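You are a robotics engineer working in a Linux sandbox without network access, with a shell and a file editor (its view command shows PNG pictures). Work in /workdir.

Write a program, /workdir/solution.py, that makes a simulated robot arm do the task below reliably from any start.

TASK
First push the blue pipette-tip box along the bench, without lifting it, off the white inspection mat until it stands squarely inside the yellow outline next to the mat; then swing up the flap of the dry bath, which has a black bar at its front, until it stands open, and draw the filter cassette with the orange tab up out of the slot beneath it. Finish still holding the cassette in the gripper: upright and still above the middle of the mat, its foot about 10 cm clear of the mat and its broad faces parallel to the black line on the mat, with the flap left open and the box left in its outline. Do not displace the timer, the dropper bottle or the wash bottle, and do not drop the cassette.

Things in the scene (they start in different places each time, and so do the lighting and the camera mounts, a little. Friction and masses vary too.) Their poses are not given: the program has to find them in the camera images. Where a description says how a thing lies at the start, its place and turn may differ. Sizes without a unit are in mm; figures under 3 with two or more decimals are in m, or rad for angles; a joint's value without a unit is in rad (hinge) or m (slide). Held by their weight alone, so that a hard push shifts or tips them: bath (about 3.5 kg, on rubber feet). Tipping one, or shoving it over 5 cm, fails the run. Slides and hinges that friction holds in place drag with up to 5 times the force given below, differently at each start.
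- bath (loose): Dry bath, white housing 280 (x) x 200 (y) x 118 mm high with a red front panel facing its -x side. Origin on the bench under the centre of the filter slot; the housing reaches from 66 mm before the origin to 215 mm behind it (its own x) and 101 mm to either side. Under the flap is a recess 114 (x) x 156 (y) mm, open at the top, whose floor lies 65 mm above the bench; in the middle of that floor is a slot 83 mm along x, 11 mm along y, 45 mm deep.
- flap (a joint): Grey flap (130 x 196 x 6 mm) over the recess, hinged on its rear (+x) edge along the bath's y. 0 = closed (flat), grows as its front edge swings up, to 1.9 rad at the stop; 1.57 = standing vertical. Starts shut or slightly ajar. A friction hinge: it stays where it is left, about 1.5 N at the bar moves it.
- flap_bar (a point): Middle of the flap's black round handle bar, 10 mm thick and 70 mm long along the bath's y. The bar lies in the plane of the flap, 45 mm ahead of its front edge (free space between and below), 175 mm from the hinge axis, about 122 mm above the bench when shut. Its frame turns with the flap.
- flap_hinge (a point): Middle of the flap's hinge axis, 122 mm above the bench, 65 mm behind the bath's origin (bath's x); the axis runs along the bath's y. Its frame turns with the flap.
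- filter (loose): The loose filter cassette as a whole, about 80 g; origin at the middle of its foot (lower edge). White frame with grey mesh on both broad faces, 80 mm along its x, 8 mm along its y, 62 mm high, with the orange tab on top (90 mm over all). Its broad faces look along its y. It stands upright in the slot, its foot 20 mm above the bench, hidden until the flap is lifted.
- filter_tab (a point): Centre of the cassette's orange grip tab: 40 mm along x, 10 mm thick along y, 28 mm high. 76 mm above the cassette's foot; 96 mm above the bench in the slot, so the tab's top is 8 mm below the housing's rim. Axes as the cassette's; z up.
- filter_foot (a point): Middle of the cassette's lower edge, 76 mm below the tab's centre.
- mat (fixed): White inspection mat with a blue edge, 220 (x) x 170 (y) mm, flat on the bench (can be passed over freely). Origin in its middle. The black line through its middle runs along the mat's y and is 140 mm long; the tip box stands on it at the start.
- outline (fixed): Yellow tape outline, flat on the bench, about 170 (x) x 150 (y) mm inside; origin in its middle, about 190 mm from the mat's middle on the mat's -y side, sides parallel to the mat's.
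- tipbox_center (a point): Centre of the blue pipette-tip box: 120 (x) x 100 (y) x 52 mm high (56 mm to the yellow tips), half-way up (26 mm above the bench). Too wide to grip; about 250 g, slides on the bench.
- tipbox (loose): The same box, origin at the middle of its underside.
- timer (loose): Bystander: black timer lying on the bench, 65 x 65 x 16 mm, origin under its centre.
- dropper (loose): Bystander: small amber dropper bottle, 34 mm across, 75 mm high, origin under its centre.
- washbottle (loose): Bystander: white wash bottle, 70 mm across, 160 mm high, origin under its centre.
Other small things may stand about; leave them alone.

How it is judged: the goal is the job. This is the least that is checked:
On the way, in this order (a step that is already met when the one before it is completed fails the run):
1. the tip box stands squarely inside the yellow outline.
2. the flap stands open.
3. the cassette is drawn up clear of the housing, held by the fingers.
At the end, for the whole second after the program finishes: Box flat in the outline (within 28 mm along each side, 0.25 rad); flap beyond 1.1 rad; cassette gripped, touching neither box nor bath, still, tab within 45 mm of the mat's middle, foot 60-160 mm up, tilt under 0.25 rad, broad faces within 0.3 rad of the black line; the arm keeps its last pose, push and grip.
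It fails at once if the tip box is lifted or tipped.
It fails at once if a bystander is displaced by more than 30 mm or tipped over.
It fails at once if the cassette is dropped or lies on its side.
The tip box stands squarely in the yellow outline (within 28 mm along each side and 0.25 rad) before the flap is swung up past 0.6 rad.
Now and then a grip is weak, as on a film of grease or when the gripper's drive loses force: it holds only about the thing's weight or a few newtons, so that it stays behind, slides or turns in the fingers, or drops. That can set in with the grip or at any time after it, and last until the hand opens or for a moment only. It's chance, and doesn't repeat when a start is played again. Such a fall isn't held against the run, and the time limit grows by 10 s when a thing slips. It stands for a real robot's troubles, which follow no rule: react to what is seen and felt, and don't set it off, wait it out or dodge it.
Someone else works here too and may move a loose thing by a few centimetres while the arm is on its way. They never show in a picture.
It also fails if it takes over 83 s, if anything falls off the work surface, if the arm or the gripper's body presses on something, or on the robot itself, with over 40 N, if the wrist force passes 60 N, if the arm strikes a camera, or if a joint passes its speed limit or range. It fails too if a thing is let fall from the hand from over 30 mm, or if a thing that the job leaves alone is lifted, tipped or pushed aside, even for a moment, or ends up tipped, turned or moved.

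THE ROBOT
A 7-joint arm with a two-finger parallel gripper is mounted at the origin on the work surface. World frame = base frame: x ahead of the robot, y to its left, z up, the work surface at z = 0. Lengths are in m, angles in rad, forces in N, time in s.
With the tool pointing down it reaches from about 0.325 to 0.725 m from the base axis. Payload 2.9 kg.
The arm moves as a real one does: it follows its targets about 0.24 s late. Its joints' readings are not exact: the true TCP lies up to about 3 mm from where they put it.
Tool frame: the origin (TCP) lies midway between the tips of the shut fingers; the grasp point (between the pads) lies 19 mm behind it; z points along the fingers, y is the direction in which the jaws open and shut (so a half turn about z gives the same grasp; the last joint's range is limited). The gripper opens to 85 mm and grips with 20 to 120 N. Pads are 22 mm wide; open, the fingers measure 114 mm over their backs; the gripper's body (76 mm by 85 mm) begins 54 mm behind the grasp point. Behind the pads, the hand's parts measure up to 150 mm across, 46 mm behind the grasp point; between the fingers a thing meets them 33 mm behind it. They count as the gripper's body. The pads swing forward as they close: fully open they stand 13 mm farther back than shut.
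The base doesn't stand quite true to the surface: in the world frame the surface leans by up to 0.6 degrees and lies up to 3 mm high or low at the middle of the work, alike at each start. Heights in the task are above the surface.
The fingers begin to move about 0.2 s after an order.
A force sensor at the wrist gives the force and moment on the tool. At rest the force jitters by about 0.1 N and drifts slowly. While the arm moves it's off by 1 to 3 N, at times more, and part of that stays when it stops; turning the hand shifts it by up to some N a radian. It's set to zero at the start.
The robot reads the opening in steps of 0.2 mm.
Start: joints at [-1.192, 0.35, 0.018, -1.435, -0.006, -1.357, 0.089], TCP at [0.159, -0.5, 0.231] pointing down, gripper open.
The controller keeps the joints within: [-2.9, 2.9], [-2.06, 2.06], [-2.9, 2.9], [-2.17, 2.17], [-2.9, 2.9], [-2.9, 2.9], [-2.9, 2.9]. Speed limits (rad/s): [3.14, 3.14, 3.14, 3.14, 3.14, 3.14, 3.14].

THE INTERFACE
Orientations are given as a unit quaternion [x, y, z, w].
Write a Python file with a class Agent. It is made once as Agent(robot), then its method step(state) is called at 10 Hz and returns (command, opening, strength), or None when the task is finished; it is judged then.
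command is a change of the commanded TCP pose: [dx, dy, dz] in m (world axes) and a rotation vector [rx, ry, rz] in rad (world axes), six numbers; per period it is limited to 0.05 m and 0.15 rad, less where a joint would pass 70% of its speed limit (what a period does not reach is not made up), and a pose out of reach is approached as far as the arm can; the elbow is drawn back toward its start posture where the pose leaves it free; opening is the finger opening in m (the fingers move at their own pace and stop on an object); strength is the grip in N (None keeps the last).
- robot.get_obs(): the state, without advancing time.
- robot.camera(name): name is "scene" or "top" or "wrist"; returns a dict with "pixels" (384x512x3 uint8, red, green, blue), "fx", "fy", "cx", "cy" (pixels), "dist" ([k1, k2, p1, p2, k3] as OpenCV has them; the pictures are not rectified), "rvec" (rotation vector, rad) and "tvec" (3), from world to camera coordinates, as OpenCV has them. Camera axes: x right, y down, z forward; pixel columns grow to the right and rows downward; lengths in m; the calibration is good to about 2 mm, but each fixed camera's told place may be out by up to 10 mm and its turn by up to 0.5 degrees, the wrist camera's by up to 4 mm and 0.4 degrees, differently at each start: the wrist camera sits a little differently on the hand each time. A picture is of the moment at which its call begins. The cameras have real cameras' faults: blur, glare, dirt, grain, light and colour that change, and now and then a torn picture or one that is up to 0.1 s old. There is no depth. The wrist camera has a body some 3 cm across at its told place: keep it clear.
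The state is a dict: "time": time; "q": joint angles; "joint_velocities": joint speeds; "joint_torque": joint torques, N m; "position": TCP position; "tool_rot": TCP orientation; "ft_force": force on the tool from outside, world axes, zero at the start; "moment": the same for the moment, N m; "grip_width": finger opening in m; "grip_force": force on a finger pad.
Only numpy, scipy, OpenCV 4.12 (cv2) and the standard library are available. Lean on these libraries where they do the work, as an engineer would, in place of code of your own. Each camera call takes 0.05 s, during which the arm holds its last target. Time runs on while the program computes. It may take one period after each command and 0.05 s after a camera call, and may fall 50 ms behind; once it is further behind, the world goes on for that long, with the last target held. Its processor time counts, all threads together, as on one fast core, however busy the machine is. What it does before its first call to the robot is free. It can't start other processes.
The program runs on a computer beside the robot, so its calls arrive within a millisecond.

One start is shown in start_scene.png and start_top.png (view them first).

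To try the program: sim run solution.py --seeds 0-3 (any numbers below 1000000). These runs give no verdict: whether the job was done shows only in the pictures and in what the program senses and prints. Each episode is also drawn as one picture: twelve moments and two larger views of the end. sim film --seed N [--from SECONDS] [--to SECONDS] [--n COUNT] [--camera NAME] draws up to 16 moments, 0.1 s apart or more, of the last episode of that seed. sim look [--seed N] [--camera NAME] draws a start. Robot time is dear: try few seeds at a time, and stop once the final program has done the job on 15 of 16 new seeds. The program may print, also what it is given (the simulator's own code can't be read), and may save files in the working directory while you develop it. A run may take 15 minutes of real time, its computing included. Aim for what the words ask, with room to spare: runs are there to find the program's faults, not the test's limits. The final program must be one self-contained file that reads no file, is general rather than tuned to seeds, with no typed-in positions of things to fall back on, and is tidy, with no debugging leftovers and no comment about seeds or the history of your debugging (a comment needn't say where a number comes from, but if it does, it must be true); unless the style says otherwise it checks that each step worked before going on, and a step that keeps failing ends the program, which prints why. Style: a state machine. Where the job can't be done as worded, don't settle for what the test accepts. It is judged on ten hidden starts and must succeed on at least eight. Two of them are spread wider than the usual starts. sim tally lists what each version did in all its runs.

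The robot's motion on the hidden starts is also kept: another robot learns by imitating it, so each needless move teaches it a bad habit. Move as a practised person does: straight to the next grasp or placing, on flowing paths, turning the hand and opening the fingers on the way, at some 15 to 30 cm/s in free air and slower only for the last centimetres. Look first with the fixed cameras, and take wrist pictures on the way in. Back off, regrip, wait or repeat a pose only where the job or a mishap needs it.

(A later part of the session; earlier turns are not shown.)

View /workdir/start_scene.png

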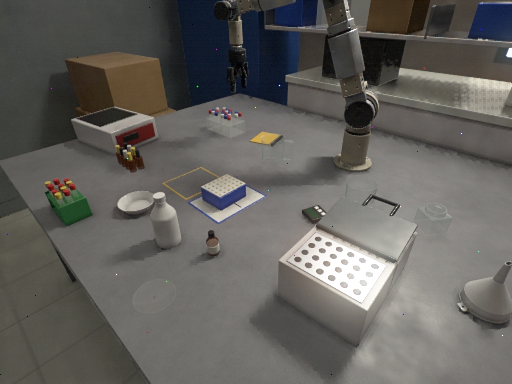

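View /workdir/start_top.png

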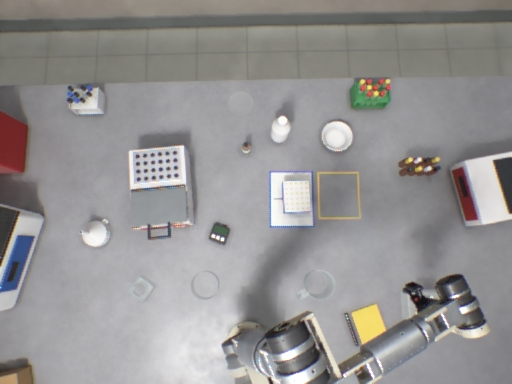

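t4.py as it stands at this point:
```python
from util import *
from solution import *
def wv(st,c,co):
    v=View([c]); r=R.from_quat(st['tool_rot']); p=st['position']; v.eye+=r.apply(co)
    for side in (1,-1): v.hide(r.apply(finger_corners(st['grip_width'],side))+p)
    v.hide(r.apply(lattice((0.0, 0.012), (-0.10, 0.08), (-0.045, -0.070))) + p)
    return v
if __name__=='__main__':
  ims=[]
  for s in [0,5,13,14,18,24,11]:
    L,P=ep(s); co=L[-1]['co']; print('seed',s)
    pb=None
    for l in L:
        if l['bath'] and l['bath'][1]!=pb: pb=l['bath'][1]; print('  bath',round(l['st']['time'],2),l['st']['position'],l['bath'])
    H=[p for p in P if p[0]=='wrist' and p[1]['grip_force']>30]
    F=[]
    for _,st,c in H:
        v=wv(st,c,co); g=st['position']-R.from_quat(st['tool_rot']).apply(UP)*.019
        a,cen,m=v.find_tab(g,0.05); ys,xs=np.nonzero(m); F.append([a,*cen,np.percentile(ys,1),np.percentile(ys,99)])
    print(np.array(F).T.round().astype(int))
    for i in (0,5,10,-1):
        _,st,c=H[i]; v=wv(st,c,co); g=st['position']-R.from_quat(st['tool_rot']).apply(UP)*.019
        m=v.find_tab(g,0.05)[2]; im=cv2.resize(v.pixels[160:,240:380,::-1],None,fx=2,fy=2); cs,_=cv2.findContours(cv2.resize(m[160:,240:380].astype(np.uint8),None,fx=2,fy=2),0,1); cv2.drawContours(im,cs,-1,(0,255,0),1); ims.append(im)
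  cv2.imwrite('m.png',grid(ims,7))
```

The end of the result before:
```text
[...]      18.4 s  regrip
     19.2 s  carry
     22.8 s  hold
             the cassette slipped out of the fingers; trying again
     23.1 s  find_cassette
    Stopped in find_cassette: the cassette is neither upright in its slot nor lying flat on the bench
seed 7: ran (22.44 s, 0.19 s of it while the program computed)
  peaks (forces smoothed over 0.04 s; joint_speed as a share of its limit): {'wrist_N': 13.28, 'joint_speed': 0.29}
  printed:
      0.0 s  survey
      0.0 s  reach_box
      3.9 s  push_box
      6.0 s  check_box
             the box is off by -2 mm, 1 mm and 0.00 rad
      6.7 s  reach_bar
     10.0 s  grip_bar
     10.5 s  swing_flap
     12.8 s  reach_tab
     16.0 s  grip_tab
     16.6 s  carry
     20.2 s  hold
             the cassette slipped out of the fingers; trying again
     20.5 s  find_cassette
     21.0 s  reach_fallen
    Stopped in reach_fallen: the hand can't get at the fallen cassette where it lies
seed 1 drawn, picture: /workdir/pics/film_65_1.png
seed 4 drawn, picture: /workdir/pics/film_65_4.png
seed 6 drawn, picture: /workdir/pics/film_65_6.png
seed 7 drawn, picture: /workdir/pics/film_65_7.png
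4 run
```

```bash
cd /workdir; python3 -c "
from t4 import *
for s in (1,4):
    L,P=ep(s)
    for l in L:
        if np.abs(l['st']['joint_velocities']).max()>1.2: print(s,round(l['st']['time'],2),l['pose'],l['st']['q'],l['st']['joint_velocities'])
show(6,16.6,19.8,()); print([np.round(l['slip'],3) for l in ep(6)[0] if 16.6<l['st']['time']<23])
ims=[]
for s in (1,4,6,7):
    L,P=ep(s); W=[p for p in P if p[0]=='wrist']; S=[p for p in P if p[0]=='scene']
    ims+=[p[2]['pixels'][...,::-1] for p in (W[-2] if s in (4,6) else min(W,key=lambda p:abs(p[1]['time']-12.7)),W[-1],S[-1])]
    ims.append(min(W,key=lambda p:abs(p[1]['time']-12.95))[2]['pixels'][...,::-1])
    for p in W:
        if .27<p[1]['position'][2]<.29 and p[1]['grip_width']<.03:
            f=wv(p[1],p[2],L[-1]['co']).fit(make_model('dark',.003,handle_probes(1.72)),L[-1]['bath'][0],.012,0,.002); print(s,p[1]['time'],f.score,f.seen,f.place-L[-1]['bath'][0])
cv2.imwrite('m.png',grid(ims,4))"
```

View /workdir/m.png

```text
16.62 [0.461 0.314 0.08  0.396] [0.46  0.312 0.077] F [-0.9 -0.5 -0.4] w 11.7 0
16.72 [0.461 0.314 0.08  0.396] [0.46  0.313 0.077] F [-0.1  0.   5.1] w 9.3 51
16.82 [0.461 0.314 0.085 0.396] [0.46  0.313 0.077] F [-0.3 -0.2  6.7] w 9.3 52
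16.97 [0.46  0.313 0.077 0.396] [0.46  0.313 0.077] F [ 0.2 -0.1  3.9] w 9.3 51
17.12 [0.46  0.313 0.077 0.396] [0.459 0.312 0.077] F [-0.9 -0.4 -0.4] w 8.6 98
17.22 [0.461 0.314 0.08  0.396] [0.459 0.312 0.077] F [-0.5  0.1 -0.5] w 8.6 98
17.32 [0.461 0.314 0.08  0.396] [0.459 0.312 0.077] F [-2.7 -1.2  5.9] w 8.6 99
17.42 [0.461 0.314 0.08  0.396] [0.459 0.312 0.077] F [-2.  -1.   4.4] w 8.6 99
17.52 [0.461 0.314 0.08  0.396] [0.459 0.312 0.076] F [-0.8 -0.2 -0.4] w 19.7 0
17.62 [0.461 0.314 0.08  0.396] [0.46  0.313 0.077] F [-1.  -0.4 -0.4] w 20.1 0
17.72 [0.461 0.314 0.08  0.396] [0.46  0.313 0.077] F [-0.9 -0.4 -0.3] w 20.1 0
17.82 [0.461 0.314 0.08  0.396] [0.46  0.314 0.077] F [-1.1 -0.2 -0.3] w 20.1 0
17.92 [0.461 0.314 0.08  0.396] [0.46  0.314 0.078] F [-0.8 -0.4 -0. ] w 9.3 50
18.02 [0.461 0.314 0.085 0.396] [0.46  0.314 0.078] F [-1.  -0.3 -0.1] w 9.3 50
18.17 [0.46  0.314 0.078 0.396] [0.46  0.314 0.078] F [-0.6 -0.3 -1.3] w 9.7 21
18.32 [0.46  0.314 0.078 0.396] [0.46  0.313 0.078] F [-1.1 -0.3 -0.7] w 9.9 6
18.42 [0.461 0.314 0.08  0.396] [0.46  0.313 0.078] F [-0.9 -0.2 -0.6] w 9.9 6
18.52 [0.461 0.314 0.08  0.396] [0.46  0.313 0.078] F [-1.1 -0.3  0.5] w 9.9 6
18.62 [0.461 0.314 0.08  0.396] [0.46  0.313 0.078] F [-0.8 -0.4  0.5] w 9.9 6
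18.72 [0.461 0.314 0.08  0.396] [0.46  0.313 0.077] F [-0.8 -0.3  0. ] w 19.9 0
18.82 [0.461 0.314 0.08  0.396] [0.46  0.313 0.077] F [-0.9 -0.3  0.1] w 20.1 0
18.92 [0.461 0.314 0.08  0.396] [0.46  0.313 0.077] F [-1.1 -0.6  0. ] w 20.1 0
19.02 [0.461 0.314 0.08  0.396] [0.46  0.313 0.077] F [-1.1 -0.4 -0.1] w 20.1 0
19.12 [0.461 0.314 0.08  0.396] [0.46  0.313 0.078] F [-0.3  0.1  0.3] w 9.3 50
19.22 [0.461 0.314 0.085 0.396] [0.46  0.313 0.078] F [-1.  -0.3  0.3] w 9.3 51
19.37 [0.461 0.314 0.104 0.396] [0.46  0.313 0.078] F [-0.9 -0.4 -0.8] w 9.3 51
19.52 [0.461 0.314 0.134 0.396] [0.46  0.313 0.078] F [-1.  -0.4 -1. ] w 9.3 50
19.67 [0.461 0.314 0.167 0.396] [0.46  0.313 0.088] F [-0.9  0.1 -0.9] w 9.3 51
[array([0, 0]), array([0, 0]), array([0., 0.]), array([ 0.018, -0.139]), array([ 0.018, -0.139]), array([ 0.018, -0.139]), array([ 0.018, -0.139]), array([ 0.018, -0.139]), array([ 0.018, -0.139]), array([ 0.018, -0.139]), array([ 0.018, -0.139]), array([ 0.018, -0.139]), array([ 0.018, -0.139]), array([0., 0.]), array([ 0.015, -0.119]), array([ 0.015, -0.119]), array([ 0.015, -0.119]), array([ 0.015, -0.119]), array([ 0.015, -0.119]), array([ 0.015, -0.119]), array([ 0.015, -0.119]), array([ 0.015, -0.119]), array([ 0.015, -0.119]), array([ 0.015, -0.119]), array([0., 0.]), array([0.001, 0.003]), array([0.002, 0.   ]), array([ 0.004, -0.031]), array([ 0.043, -0.319]), array([ 0.043, -0.319]), array([ 0.032, -0.231]), array([ 0.029, -0.208]), array([ 0.007, -0.001]), array([ 0.003, -0.001]), array([0.003, 0.057]), array([ 0.003, -0.001]), array([ 0.003, -0.001]), array([ 0.049, -0.331]), array([ 0.049, -0.36 ]), array([ 0.049, -0.331]), array([ 0.049, -0.345]), array([ 0.047, -0.317]), array([ 0.049, -0.345]), array([ 0.047, -0.317]), array([ 0.047, -0.317]), array([0.002, 0.457]), array([ 0.038, -0.252]), array([ 0.038, -0.252]), array([ 0.038, -0.252]), array([ 0.038, -0.252])]
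1 12.6583 0.43581745 0.375 [-0.007 -0.008  0.   ]
4 12.9083 0.23159328 0.3125 [-0.006  0.004  0.   ]
4 12.9583 0.13985999 0.3125 [-0.003  0.001  0.   ]
6 12.9667 0.37236798 0.375 [-0.006 -0.003  0.   ]
7 12.7917 0.48283267 0.375 [-0.006  0.006  0.   ]
```

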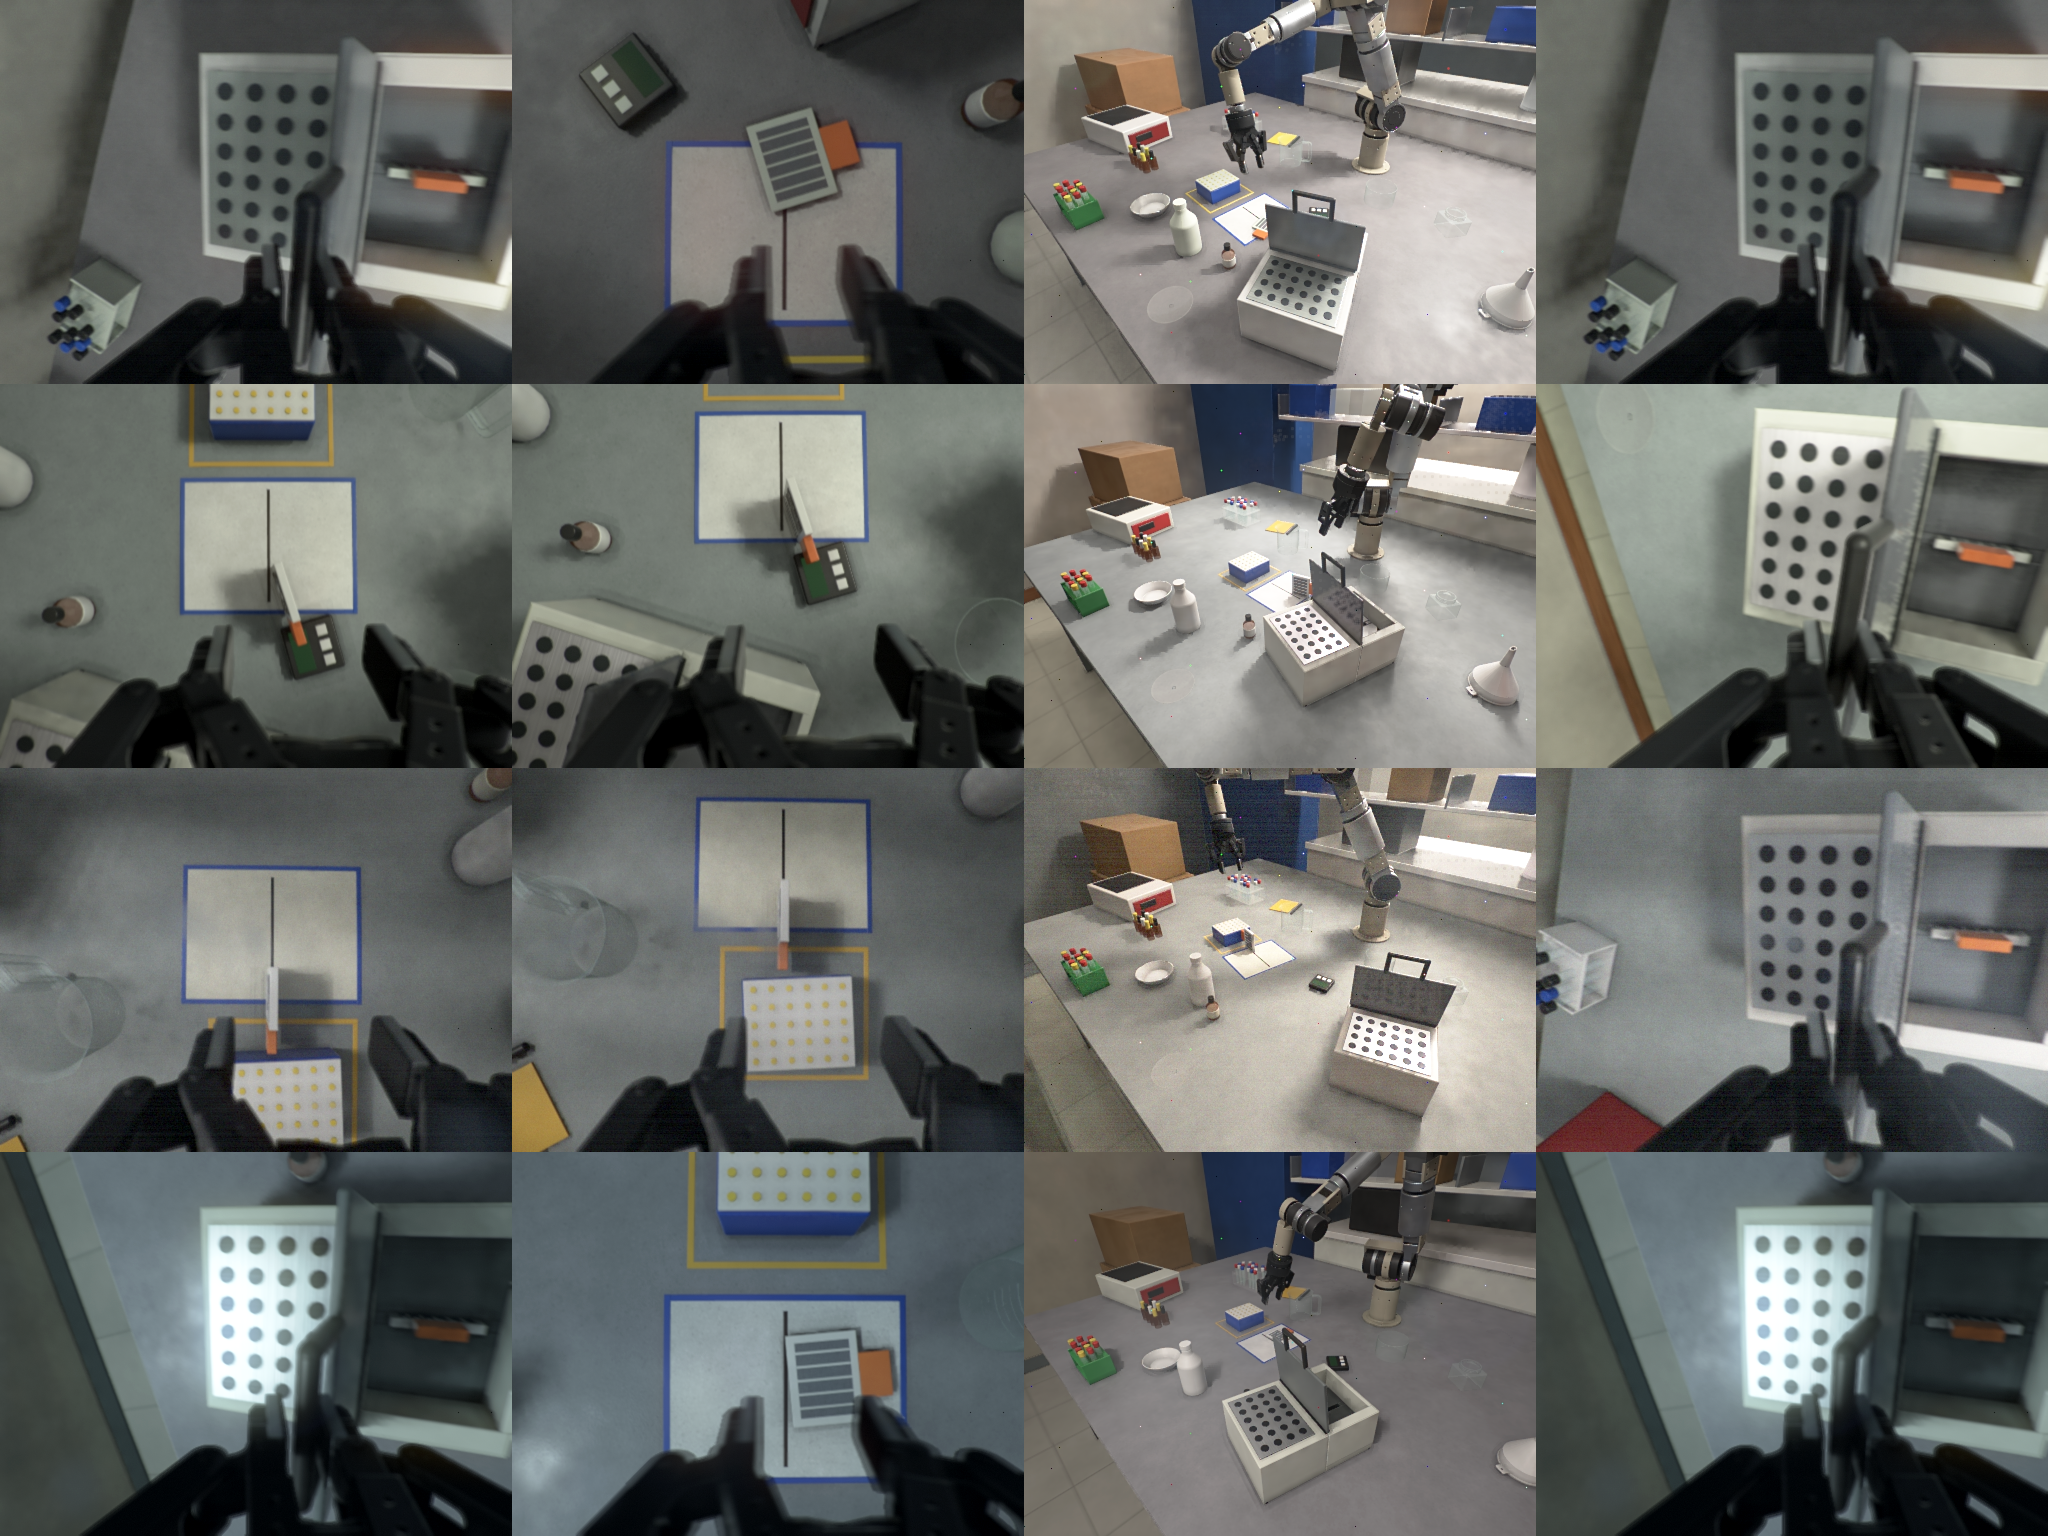

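```bash
cd /workdir; python3 -c "
from t4 import *
for s in (1,4):
    L,P=ep(s); Q=np.array([l['st']['q'] for l in L]); t=np.array([l['st']['time'] for l in L]); V=np.diff(Q,axis=0)/np.diff(t)[:,None]; i=np.abs(V).max(1).argmax(); print(s,t[i],V[i],np.abs(Q).max(0))
    C=np.array([l['pose'] for l in L]); D=np.diff(C,axis=0); A=np.diff(D,axis=0)
    for i in np.argsort(-np.linalg.norm(A*POSE_SCALE,axis=1))[:4]: print('   ',t[i+2].round(2),D[i],D[i+1],L[i+2]['st']['joint_velocities'])
L,P=ep(6); H=[p for p in P if p[0]=='wrist' and p[1]['grip_force']>15 and p[1]['time']>16]
cv2.imwrite('m.png',grid([cv2.resize(p[2]['pixels'][160:,240:380,::-1],None,fx=1.6,fy=1.6) for p in H[::2]],8))
"
```

View /workdir/m.png

```text
1 13.9083 [-0.078 -0.242  0.042 -0.404  0.035  0.172 -1.079] [1.196 0.69  0.272 1.724 0.231 1.412 1.783]
    17.26 [-0.001 -0.003  0.032  0.01   0.002  0.002] [-0.005 -0.02   0.016  0.075  0.018  0.016] [-0.013 -0.192  0.012  0.253  0.043 -0.462 -0.058]
    8.86 [-0.002  0.02  -0.024  0.026  0.     0.   ] [ 0.     0.    -0.028 -0.     0.     0.   ] [ 0.351  0.006  0.08  -0.09  -0.049  0.148  0.151]
    3.01 [ 0.022  0.028 -0.008 -0.019  0.     0.   ] [ 0.01   0.021 -0.023 -0.004  0.     0.   ] [ 0.327  0.293  0.085  0.31  -0.104 -0.038  0.549]
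    8.71 [-0.004  0.033 -0.009  0.042  0.     0.   ] [-0.002  0.02  -0.024  0.026  0.     0.   ] [ 0.33   0.003  0.141 -0.063 -0.036  0.068  0.168]
4 15.0583 [ 0.062 -0.159  0.07  -0.276 -0.044  0.081 -0.911] [1.196 0.478 0.352 1.983 0.407 1.535 2.689]
    2.91 [ 0.016  0.03  -0.012 -0.016  0.     0.   ] [ 0.001  0.013 -0.033 -0.001  0.     0.   ] [ 0.376  0.215  0.16   0.123 -0.092  0.077  0.681]
    18.41 [-0.001 -0.003  0.032 -0.011 -0.003  0.002] [-0.005 -0.018  0.021 -0.079 -0.02   0.015] [-0.013 -0.243  0.033  0.258  0.12  -0.51  -0.181]
    8.86 [-0.003  0.033 -0.011 -0.024  0.     0.   ] [-0.001  0.013 -0.027 -0.009  0.     0.   ] [ 0.36   0.188  0.127  0.143 -0.073  0.007  0.65 ]
    7.01 [0.    0.002 0.007 0.    0.    0.   ] [-0.001  0.012  0.025 -0.009  0.     0.   ] [ 0.135 -0.37   0.     0.242  0.018 -0.579  0.112]
```

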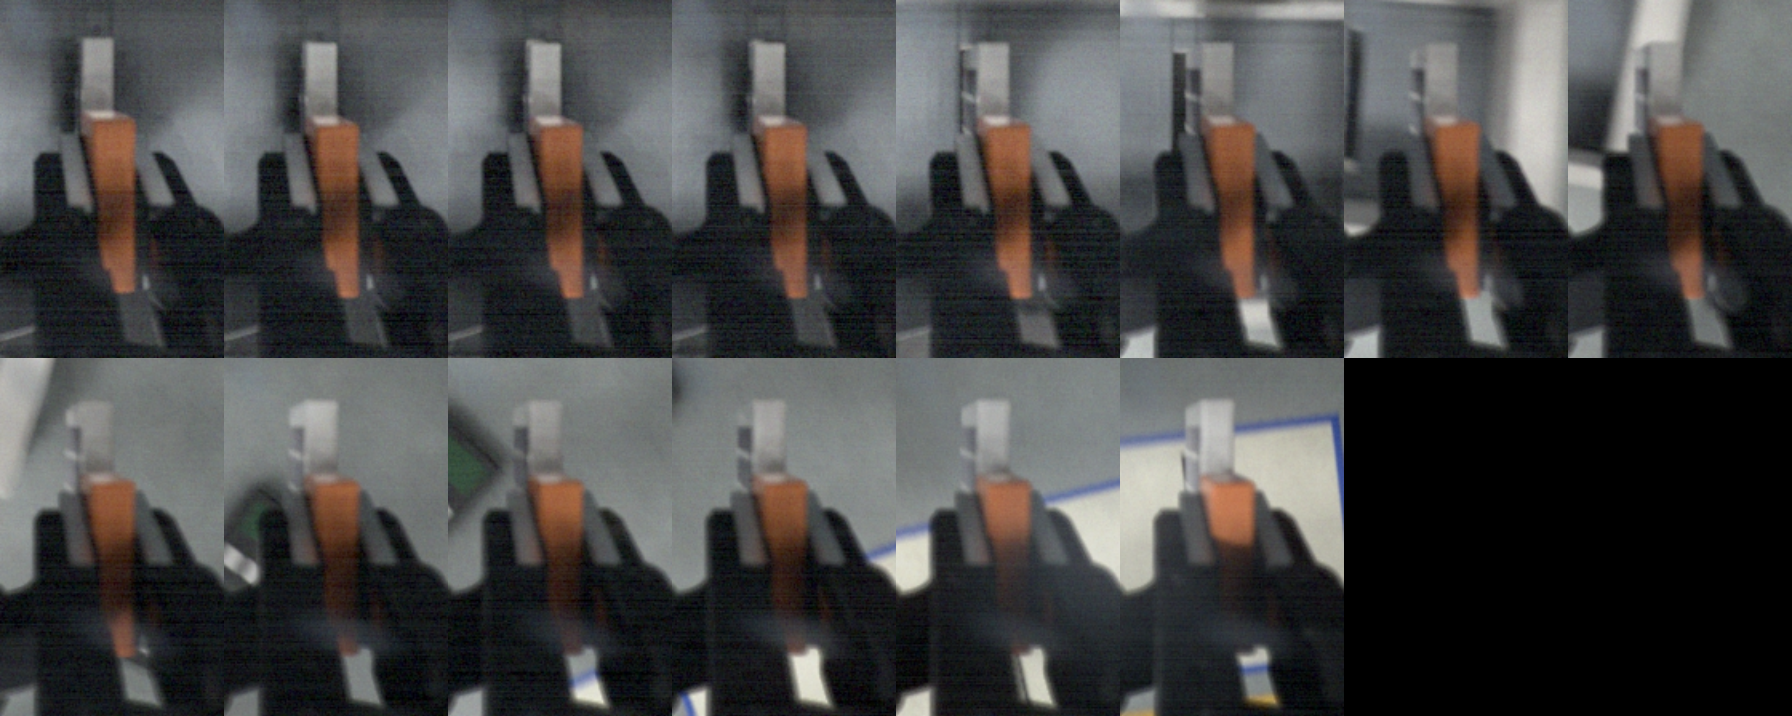

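```bash
cd /workdir; python3 -c "
from t4 import *
for s in (1,4,6,7,2,3,0,5,13,14,18,24,11):
    L,P=ep(s); S=sorted([l['st'] for l in L]+[p[1] for p in P],key=lambda s:s['time']); t=np.array([x['time'] for x in S]); V=np.array([x['joint_velocities'] for x in S])
    print(s,np.abs(V).max(0)/3.14,t[np.abs(V).argmax(0)])
    if s in(1,4):
        for l in L:
            if l['st']['time']>(18.9 if s==1 else 20.4): print('   ',round(l['st']['time'],2),l['pose'][:4],l['st']['position'],l['st']['joint_velocities'],l['st']['grip_width'],l['st']['grip_force'],l['st']['moment'])
"; sim tally | tail -20
```

```text
1 [0.154 0.098 0.053 0.142 0.087 0.152 0.345] [ 1.608  7.508  2.408 11.858 17.858  7.158 14.008]
    18.91 [ 0.562 -0.063  0.173  1.425] [ 0.575 -0.016  0.193] [-0.316  0.127  0.043  0.069  0.044 -0.2   -0.841] 0.0093 51.150235533714294 [-0.259  0.097  0.025]
    19.06 [ 0.559 -0.076  0.166  1.474] [ 0.569 -0.037  0.185] [-0.299  0.148  0.026  0.082 -0.01  -0.182 -0.776] 0.0093 51.1471688747406 [-0.257  0.077  0.022]
    19.21 [ 0.557 -0.084  0.162  1.505] [ 0.564 -0.058  0.177] [-0.236  0.14   0.034  0.08  -0.037 -0.152 -0.648] 0.0093 51.146541237831116 [-0.262  0.06   0.031]
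    19.36 [ 0.557 -0.084  0.162  1.505] [ 0.56  -0.073  0.17 ] [-0.173  0.119  0.022  0.072  0.003 -0.114 -0.499] 0.012834 8.194692862261802e-15 [-0.226  0.032  0.026]
    19.51 [ 0.557 -0.084  0.162  1.505] [ 0.558 -0.084  0.165] [-0.103  0.085  0.007  0.052 -0.031 -0.076 -0.303] 0.007068 0.0 [-0.229 -0.015  0.007]
    19.66 [ 0.557 -0.088  0.162  1.505] [ 0.557 -0.088  0.162] [-0.013  0.046  0.032  0.025 -0.    -0.037 -0.095] 0.0 0.0 [-0.209  0.016  0.032]
    19.76 [ 0.557 -0.088  0.162  1.505] [ 0.557 -0.088  0.161] [ 0.001  0.033  0.005  0.019  0.001 -0.027 -0.052] 0.0 0.0 [-0.194  0.013  0.025]
    19.86 [ 0.557 -0.088  0.162  1.505] [ 0.557 -0.088  0.16 ] [-0.004  0.026 -0.001  0.026 -0.002 -0.021 -0.046] 0.0 0.0 [-0.205  0.005  0.027]
    19.96 [ 0.557 -0.088  0.162  1.505] [ 0.557 -0.088  0.16 ] [ 0.     0.01  -0.004  0.014  0.014 -0.015 -0.024] 0.013392 0.0 [-0.213  0.005  0.024]
    20.06 [ 0.557 -0.088  0.162  1.505] [ 0.557 -0.088  0.16 ] [-0.004  0.007 -0.036  0.013  0.021 -0.009 -0.012] 0.028272 0.0 [-0.188  0.003  0.024]
    20.16 [ 0.557 -0.088  0.162  1.505] [ 0.557 -0.089  0.16 ] [ 0.016  0.004 -0.034  0.012  0.019 -0.012 -0.007] 0.043151999999999996 0.0 [-0.214  0.005  0.023]
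4 [0.154 0.128 0.073 0.136 0.047 0.19  0.29 ] [ 1.708  6.908 23.642  1.158 11.808  6.908 15.158]
    20.51 [ 0.441 -0.053  0.161 -1.56 ] [ 0.456 -0.004  0.178] [-0.162  0.081 -0.128 -0.07   0.034  0.047  0.308] 0.008369999999999999 98.32139253616333 [ 0.251  0.052 -0.004]
    20.66 [ 0.439 -0.062  0.157 -1.599] [ 0.45  -0.024  0.171] [-0.173  0.083 -0.104 -0.06   0.038  0.041  0.259] 0.008369999999999999 98.32385301589966 [ 0.269  0.019 -0.004]
    20.81 [ 0.439 -0.063  0.155 -1.605] [ 0.445 -0.042  0.164] [-0.19   0.077 -0.076 -0.038  0.025  0.04   0.223] 0.012648 0.0 [ 0.219  0.004 -0.008]
    20.96 [ 0.439 -0.063  0.155 -1.605] [ 0.441 -0.055  0.158] [-0.1    0.052 -0.033 -0.03   0.013  0.032  0.148] 0.007068 0.0 [ 0.229 -0.    -0.009]
    21.11 [ 0.439 -0.061  0.155 -1.605] [ 0.439 -0.061  0.155] [-0.055  0.021  0.002 -0.022  0.002  0.024  0.076] 0.0 0.0 [ 0.244 -0.007 -0.005]
    21.21 [ 0.439 -0.061  0.155 -1.605] [ 0.439 -0.063  0.154] [-0.039  0.005  0.004 -0.011 -0.001  0.004  0.053] 0.0 0.0 [ 0.238 -0.014 -0.009]
    21.31 [ 0.439 -0.061  0.155 -1.605] [ 0.438 -0.064  0.153] [-0.031  0.001  0.061  0.001 -0.     0.004  0.045] 0.0 0.0 [ 0.221 -0.013 -0.002]
    21.41 [ 0.439 -0.061  0.155 -1.605] [ 0.439 -0.062  0.152] [-0.036 -0.     0.065 -0.004  0.001 -0.002  0.034] 0.013392 0.0 [ 0.243 -0.02  -0.001]
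    21.51 [ 0.439 -0.061  0.155 -1.605] [ 0.439 -0.062  0.152] [-0.038  0.001  0.061 -0.006 -0.038 -0.001  0.027] 0.028272 0.0 [ 0.249 -0.016 -0.002]
    21.61 [ 0.439 -0.058  0.159 -1.605] [ 0.439 -0.061  0.152] [-0.039 -0.001  0.06  -0.008 -0.029 -0.027  0.022] 0.043151999999999996 0.0 [ 0.241 -0.026 -0.002]
    21.87 [ 0.44  -0.047  0.174 -1.605] [ 0.439 -0.062  0.152] [-0.01  -0.029  0.03  -0.003 -0.014 -0.026  0.013] 0.060078 0.0 [ 0.243 -0.026  0.003]
    21.97 [ 0.44  -0.037  0.189 -1.605] [ 0.438 -0.061  0.154] [ 0.004 -0.057  0.053  0.001 -0.016 -0.121  0.043] 0.060078 0.0 [ 0.245 -0.043  0.001]
    22.07 [ 0.441 -0.025  0.207 -1.605] [ 0.436 -0.058  0.159] [ 0.057 -0.114  0.081  0.152 -0.018 -0.268  0.082] 0.060078 0.0 [ 0.216  0.004 -0.013]
    22.17 [ 0.441 -0.013  0.224 -1.605] [ 0.437 -0.051  0.17 ] [ 0.099 -0.133  0.105  0.212 -0.012 -0.379  0.112] 0.060078 0.0 [ 0.237 -0.027 -0.002]
    22.27 [ 0.441 -0.004  0.238 -1.605] [ 0.438 -0.041  0.184] [ 0.122 -0.146  0.122  0.272 -0.008 -0.46   0.13 ] 0.060078 0.0 [ 0.242 -0.03  -0.005]
    22.37 [ 0.442  0.005  0.25  -1.605] [ 0.439 -0.031  0.199] [ 0.122 -0.132  0.134  0.304 -0.005 -0.48   0.132] 0.060078 0.0 [ 0.244 -0.016  0.002]
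    22.47 [ 0.442  0.011  0.259 -1.605] [ 0.44  -0.02   0.215] [ 0.103 -0.105  0.133  0.303 -0.004 -0.457  0.125] 0.060078 0.0 [ 0.238 -0.022 -0.004]
    22.57 [ 0.442  0.016  0.266 -1.605] [ 0.44  -0.01   0.229] [ 0.088 -0.081  0.126  0.283 -0.003 -0.409  0.111] 0.060078 0.0 [ 0.245 -0.018  0.004]
    22.67 [ 0.442  0.019  0.27  -1.605] [ 0.44  -0.002  0.241] [ 0.071 -0.059  0.115  0.255 -0.002 -0.343  0.09 ] 0.060078 0.0 [ 0.24  -0.023 -0.002]
    22.77 [ 0.442  0.019  0.27  -1.605] [0.44  0.006 0.251] [ 0.053 -0.039  0.1    0.216 -0.003 -0.279  0.071] 0.060078 0.0 [ 0.243 -0.015 -0.01 ]
    22.87 [ 0.442  0.019  0.27  -1.605] [0.441 0.012 0.26 ] [ 0.044 -0.024  0.08   0.164 -0.003 -0.198  0.051] 0.060078 0.0 [ 0.236 -0.025  0.003]
    22.97 [ 0.442  0.019  0.27  -1.605] [0.441 0.017 0.265] [ 0.033 -0.013  0.06   0.093 -0.006 -0.117  0.033] 0.060078 0.0 [ 0.24  -0.016 -0.006]
    23.07 [ 0.442  0.024  0.27  -1.605] [0.442 0.02  0.268] [ 0.011 -0.011  0.058  0.053 -0.006 -0.064  0.019] 0.060078 0.0 [ 0.243 -0.02  -0.005]
    23.34 [ 0.443  0.042  0.27  -1.605] [0.442 0.02  0.271] [-0.028 -0.004  0.021  0.014 -0.    -0.017  0.017] 0.060078 0.0 [ 0.227 -0.012 -0.004]
    23.44 [ 0.444  0.06   0.27  -1.605] [0.442 0.02  0.272] [-0.045 -0.002  0.056  0.036  0.002 -0.044  0.086] 0.060078 0.0 [ 0.235 -0.01  -0.009]
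    23.54 [ 0.444  0.076  0.27  -1.605] [0.443 0.022 0.274] [ 0.105 -0.001  0.013  0.091 -0.001 -0.108  0.197] 0.060078 0.0 [ 0.184  0.009 -0.02 ]
    23.64 [ 0.445  0.089  0.27  -1.605] [0.444 0.033 0.275] [ 0.162  0.095  0.228  0.121 -0.009 -0.113  0.257] 0.060078 0.0 [ 0.172 -0.013 -0.002]
    23.74 [ 0.445  0.099  0.27  -1.605] [0.445 0.055 0.274] [ 0.302  0.114  0.147  0.138  0.043 -0.129  0.269] 0.060078 0.0 [ 0.275 -0.025 -0.004]
    23.84 [ 0.445  0.107  0.27  -1.605] [0.445 0.074 0.273] [ 0.118  0.117  0.089  0.136  0.009 -0.123  0.252] 0.060078 0.0 [ 0.28  -0.018  0.003]
    23.94 [ 0.445  0.108  0.27  -1.605] [0.445 0.085 0.272] [ 0.112  0.099  0.099  0.129  0.031 -0.099  0.212] 0.060078 0.0 [ 0.243 -0.018 -0.004]
    24.04 [ 0.445  0.108  0.27  -1.605] [0.445 0.095 0.272] [ 0.101  0.073  0.081  0.096  0.018 -0.071  0.155] 0.060078 0.0 [ 0.251 -0.024 -0.006]
    24.14 [ 0.445  0.108  0.27  -1.605] [0.445 0.102 0.272] [ 0.035  0.045  0.048  0.055  0.005 -0.042  0.097] 0.060078 0.0 [ 0.246 -0.012  0.   ]
    24.24 [ 0.445  0.108  0.27  -1.605] [0.445 0.105 0.271] [ 0.012  0.021  0.027  0.024  0.005 -0.016  0.054] 0.060078 0.0 [ 0.246 -0.014 -0.005]
    24.34 [ 0.445  0.108  0.27  -1.605] [0.445 0.107 0.271] [ 0.005  0.011  0.023  0.012  0.002 -0.011  0.031] 0.060078 0.0 [ 0.243 -0.011 -0.006]
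6 [0.168 0.141 0.067 0.115 0.114 0.17  0.353] [22.367  7.117  8.117 24.4   21.017  6.567 21.017]
7 [0.15  0.114 0.06  0.127 0.046 0.165 0.293] [ 1.242  6.692 17.992 14.342 11.692  6.692 14.142]
2 [0.151 0.12  0.06  0.122 0.051 0.147 0.289] [ 1.35  7.65 19.05 15.05 12.4   7.1  14.85]
3 [0.155 0.098 0.067 0.131 0.037 0.162 0.304] [ 1.358  7.208 11.908 14.258 11.608  7.558 14.058]
0 [0.155 0.091 0.06  0.117 0.074 0.147 0.288] [ 1.617  7.267 18.758 14.967 10.767 15.717 14.667]
5 [0.18  0.155 0.087 0.113 0.125 0.167 0.406] [ 9.233  8.483  9.383 15.083 18.958 18.133 18.958]
13 [0.132 0.098 0.067 0.128 0.088 0.144 0.375] [ 1.492  9.092 17.392  3.592  7.242 18.342 17.292]
14 [0.168 0.187 0.047 0.185 0.109 0.17  0.377] [10.175  9.175 20.4    9.275 19.425 16.625 19.425]
18 [0.146 0.106 0.091 0.131 0.058 0.174 0.394] [21.075 19.425 20.775  1.025 13.425 18.975 15.725]
24 [0.155 0.12  0.082 0.153 0.112 0.166 0.375] [ 1.617  1.167  2.367  1.067 18.517  8.367 18.667]
11 [0.146 0.132 0.077 0.126 0.049 0.151 0.297] [ 8.542  7.242  2.592  0.942 11.042 15.792 14.742]
version 1, cap.py: 14 runs, on seeds 0-13; peak wrist force 0 N, highest fall 0 mm, largest shift of a thing to be left alone 0 mm
version 2, ex1.py: 1 runs, on seeds 0; peak wrist force 1 N, highest fall 0 mm, largest shift of a thing to be left alone 0 mm
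version 3, cap.py: 36 runs, on seeds 0-35; peak wrist force 0 N, highest fall 0 mm, largest shift of a thing to be left alone 0 mm
version 4, dev.py: 7 runs, on seeds 0,5,11,13-14,18,24; peak wrist force 17 N, highest fall 0 mm, largest shift of a thing to be left alone 3 mm
version 5, dev.py: 3 runs, on seeds 1-3; peak wrist force 25 N, highest fall 95 mm, largest shift of a thing to be left alone 0 mm
version 6, dev.py: 4 runs, on seeds 1,4,6-7; peak wrist force 13 N, highest fall 117 mm, largest shift of a thing to be left alone 1 mm
The program as it stands hasn't run.
```

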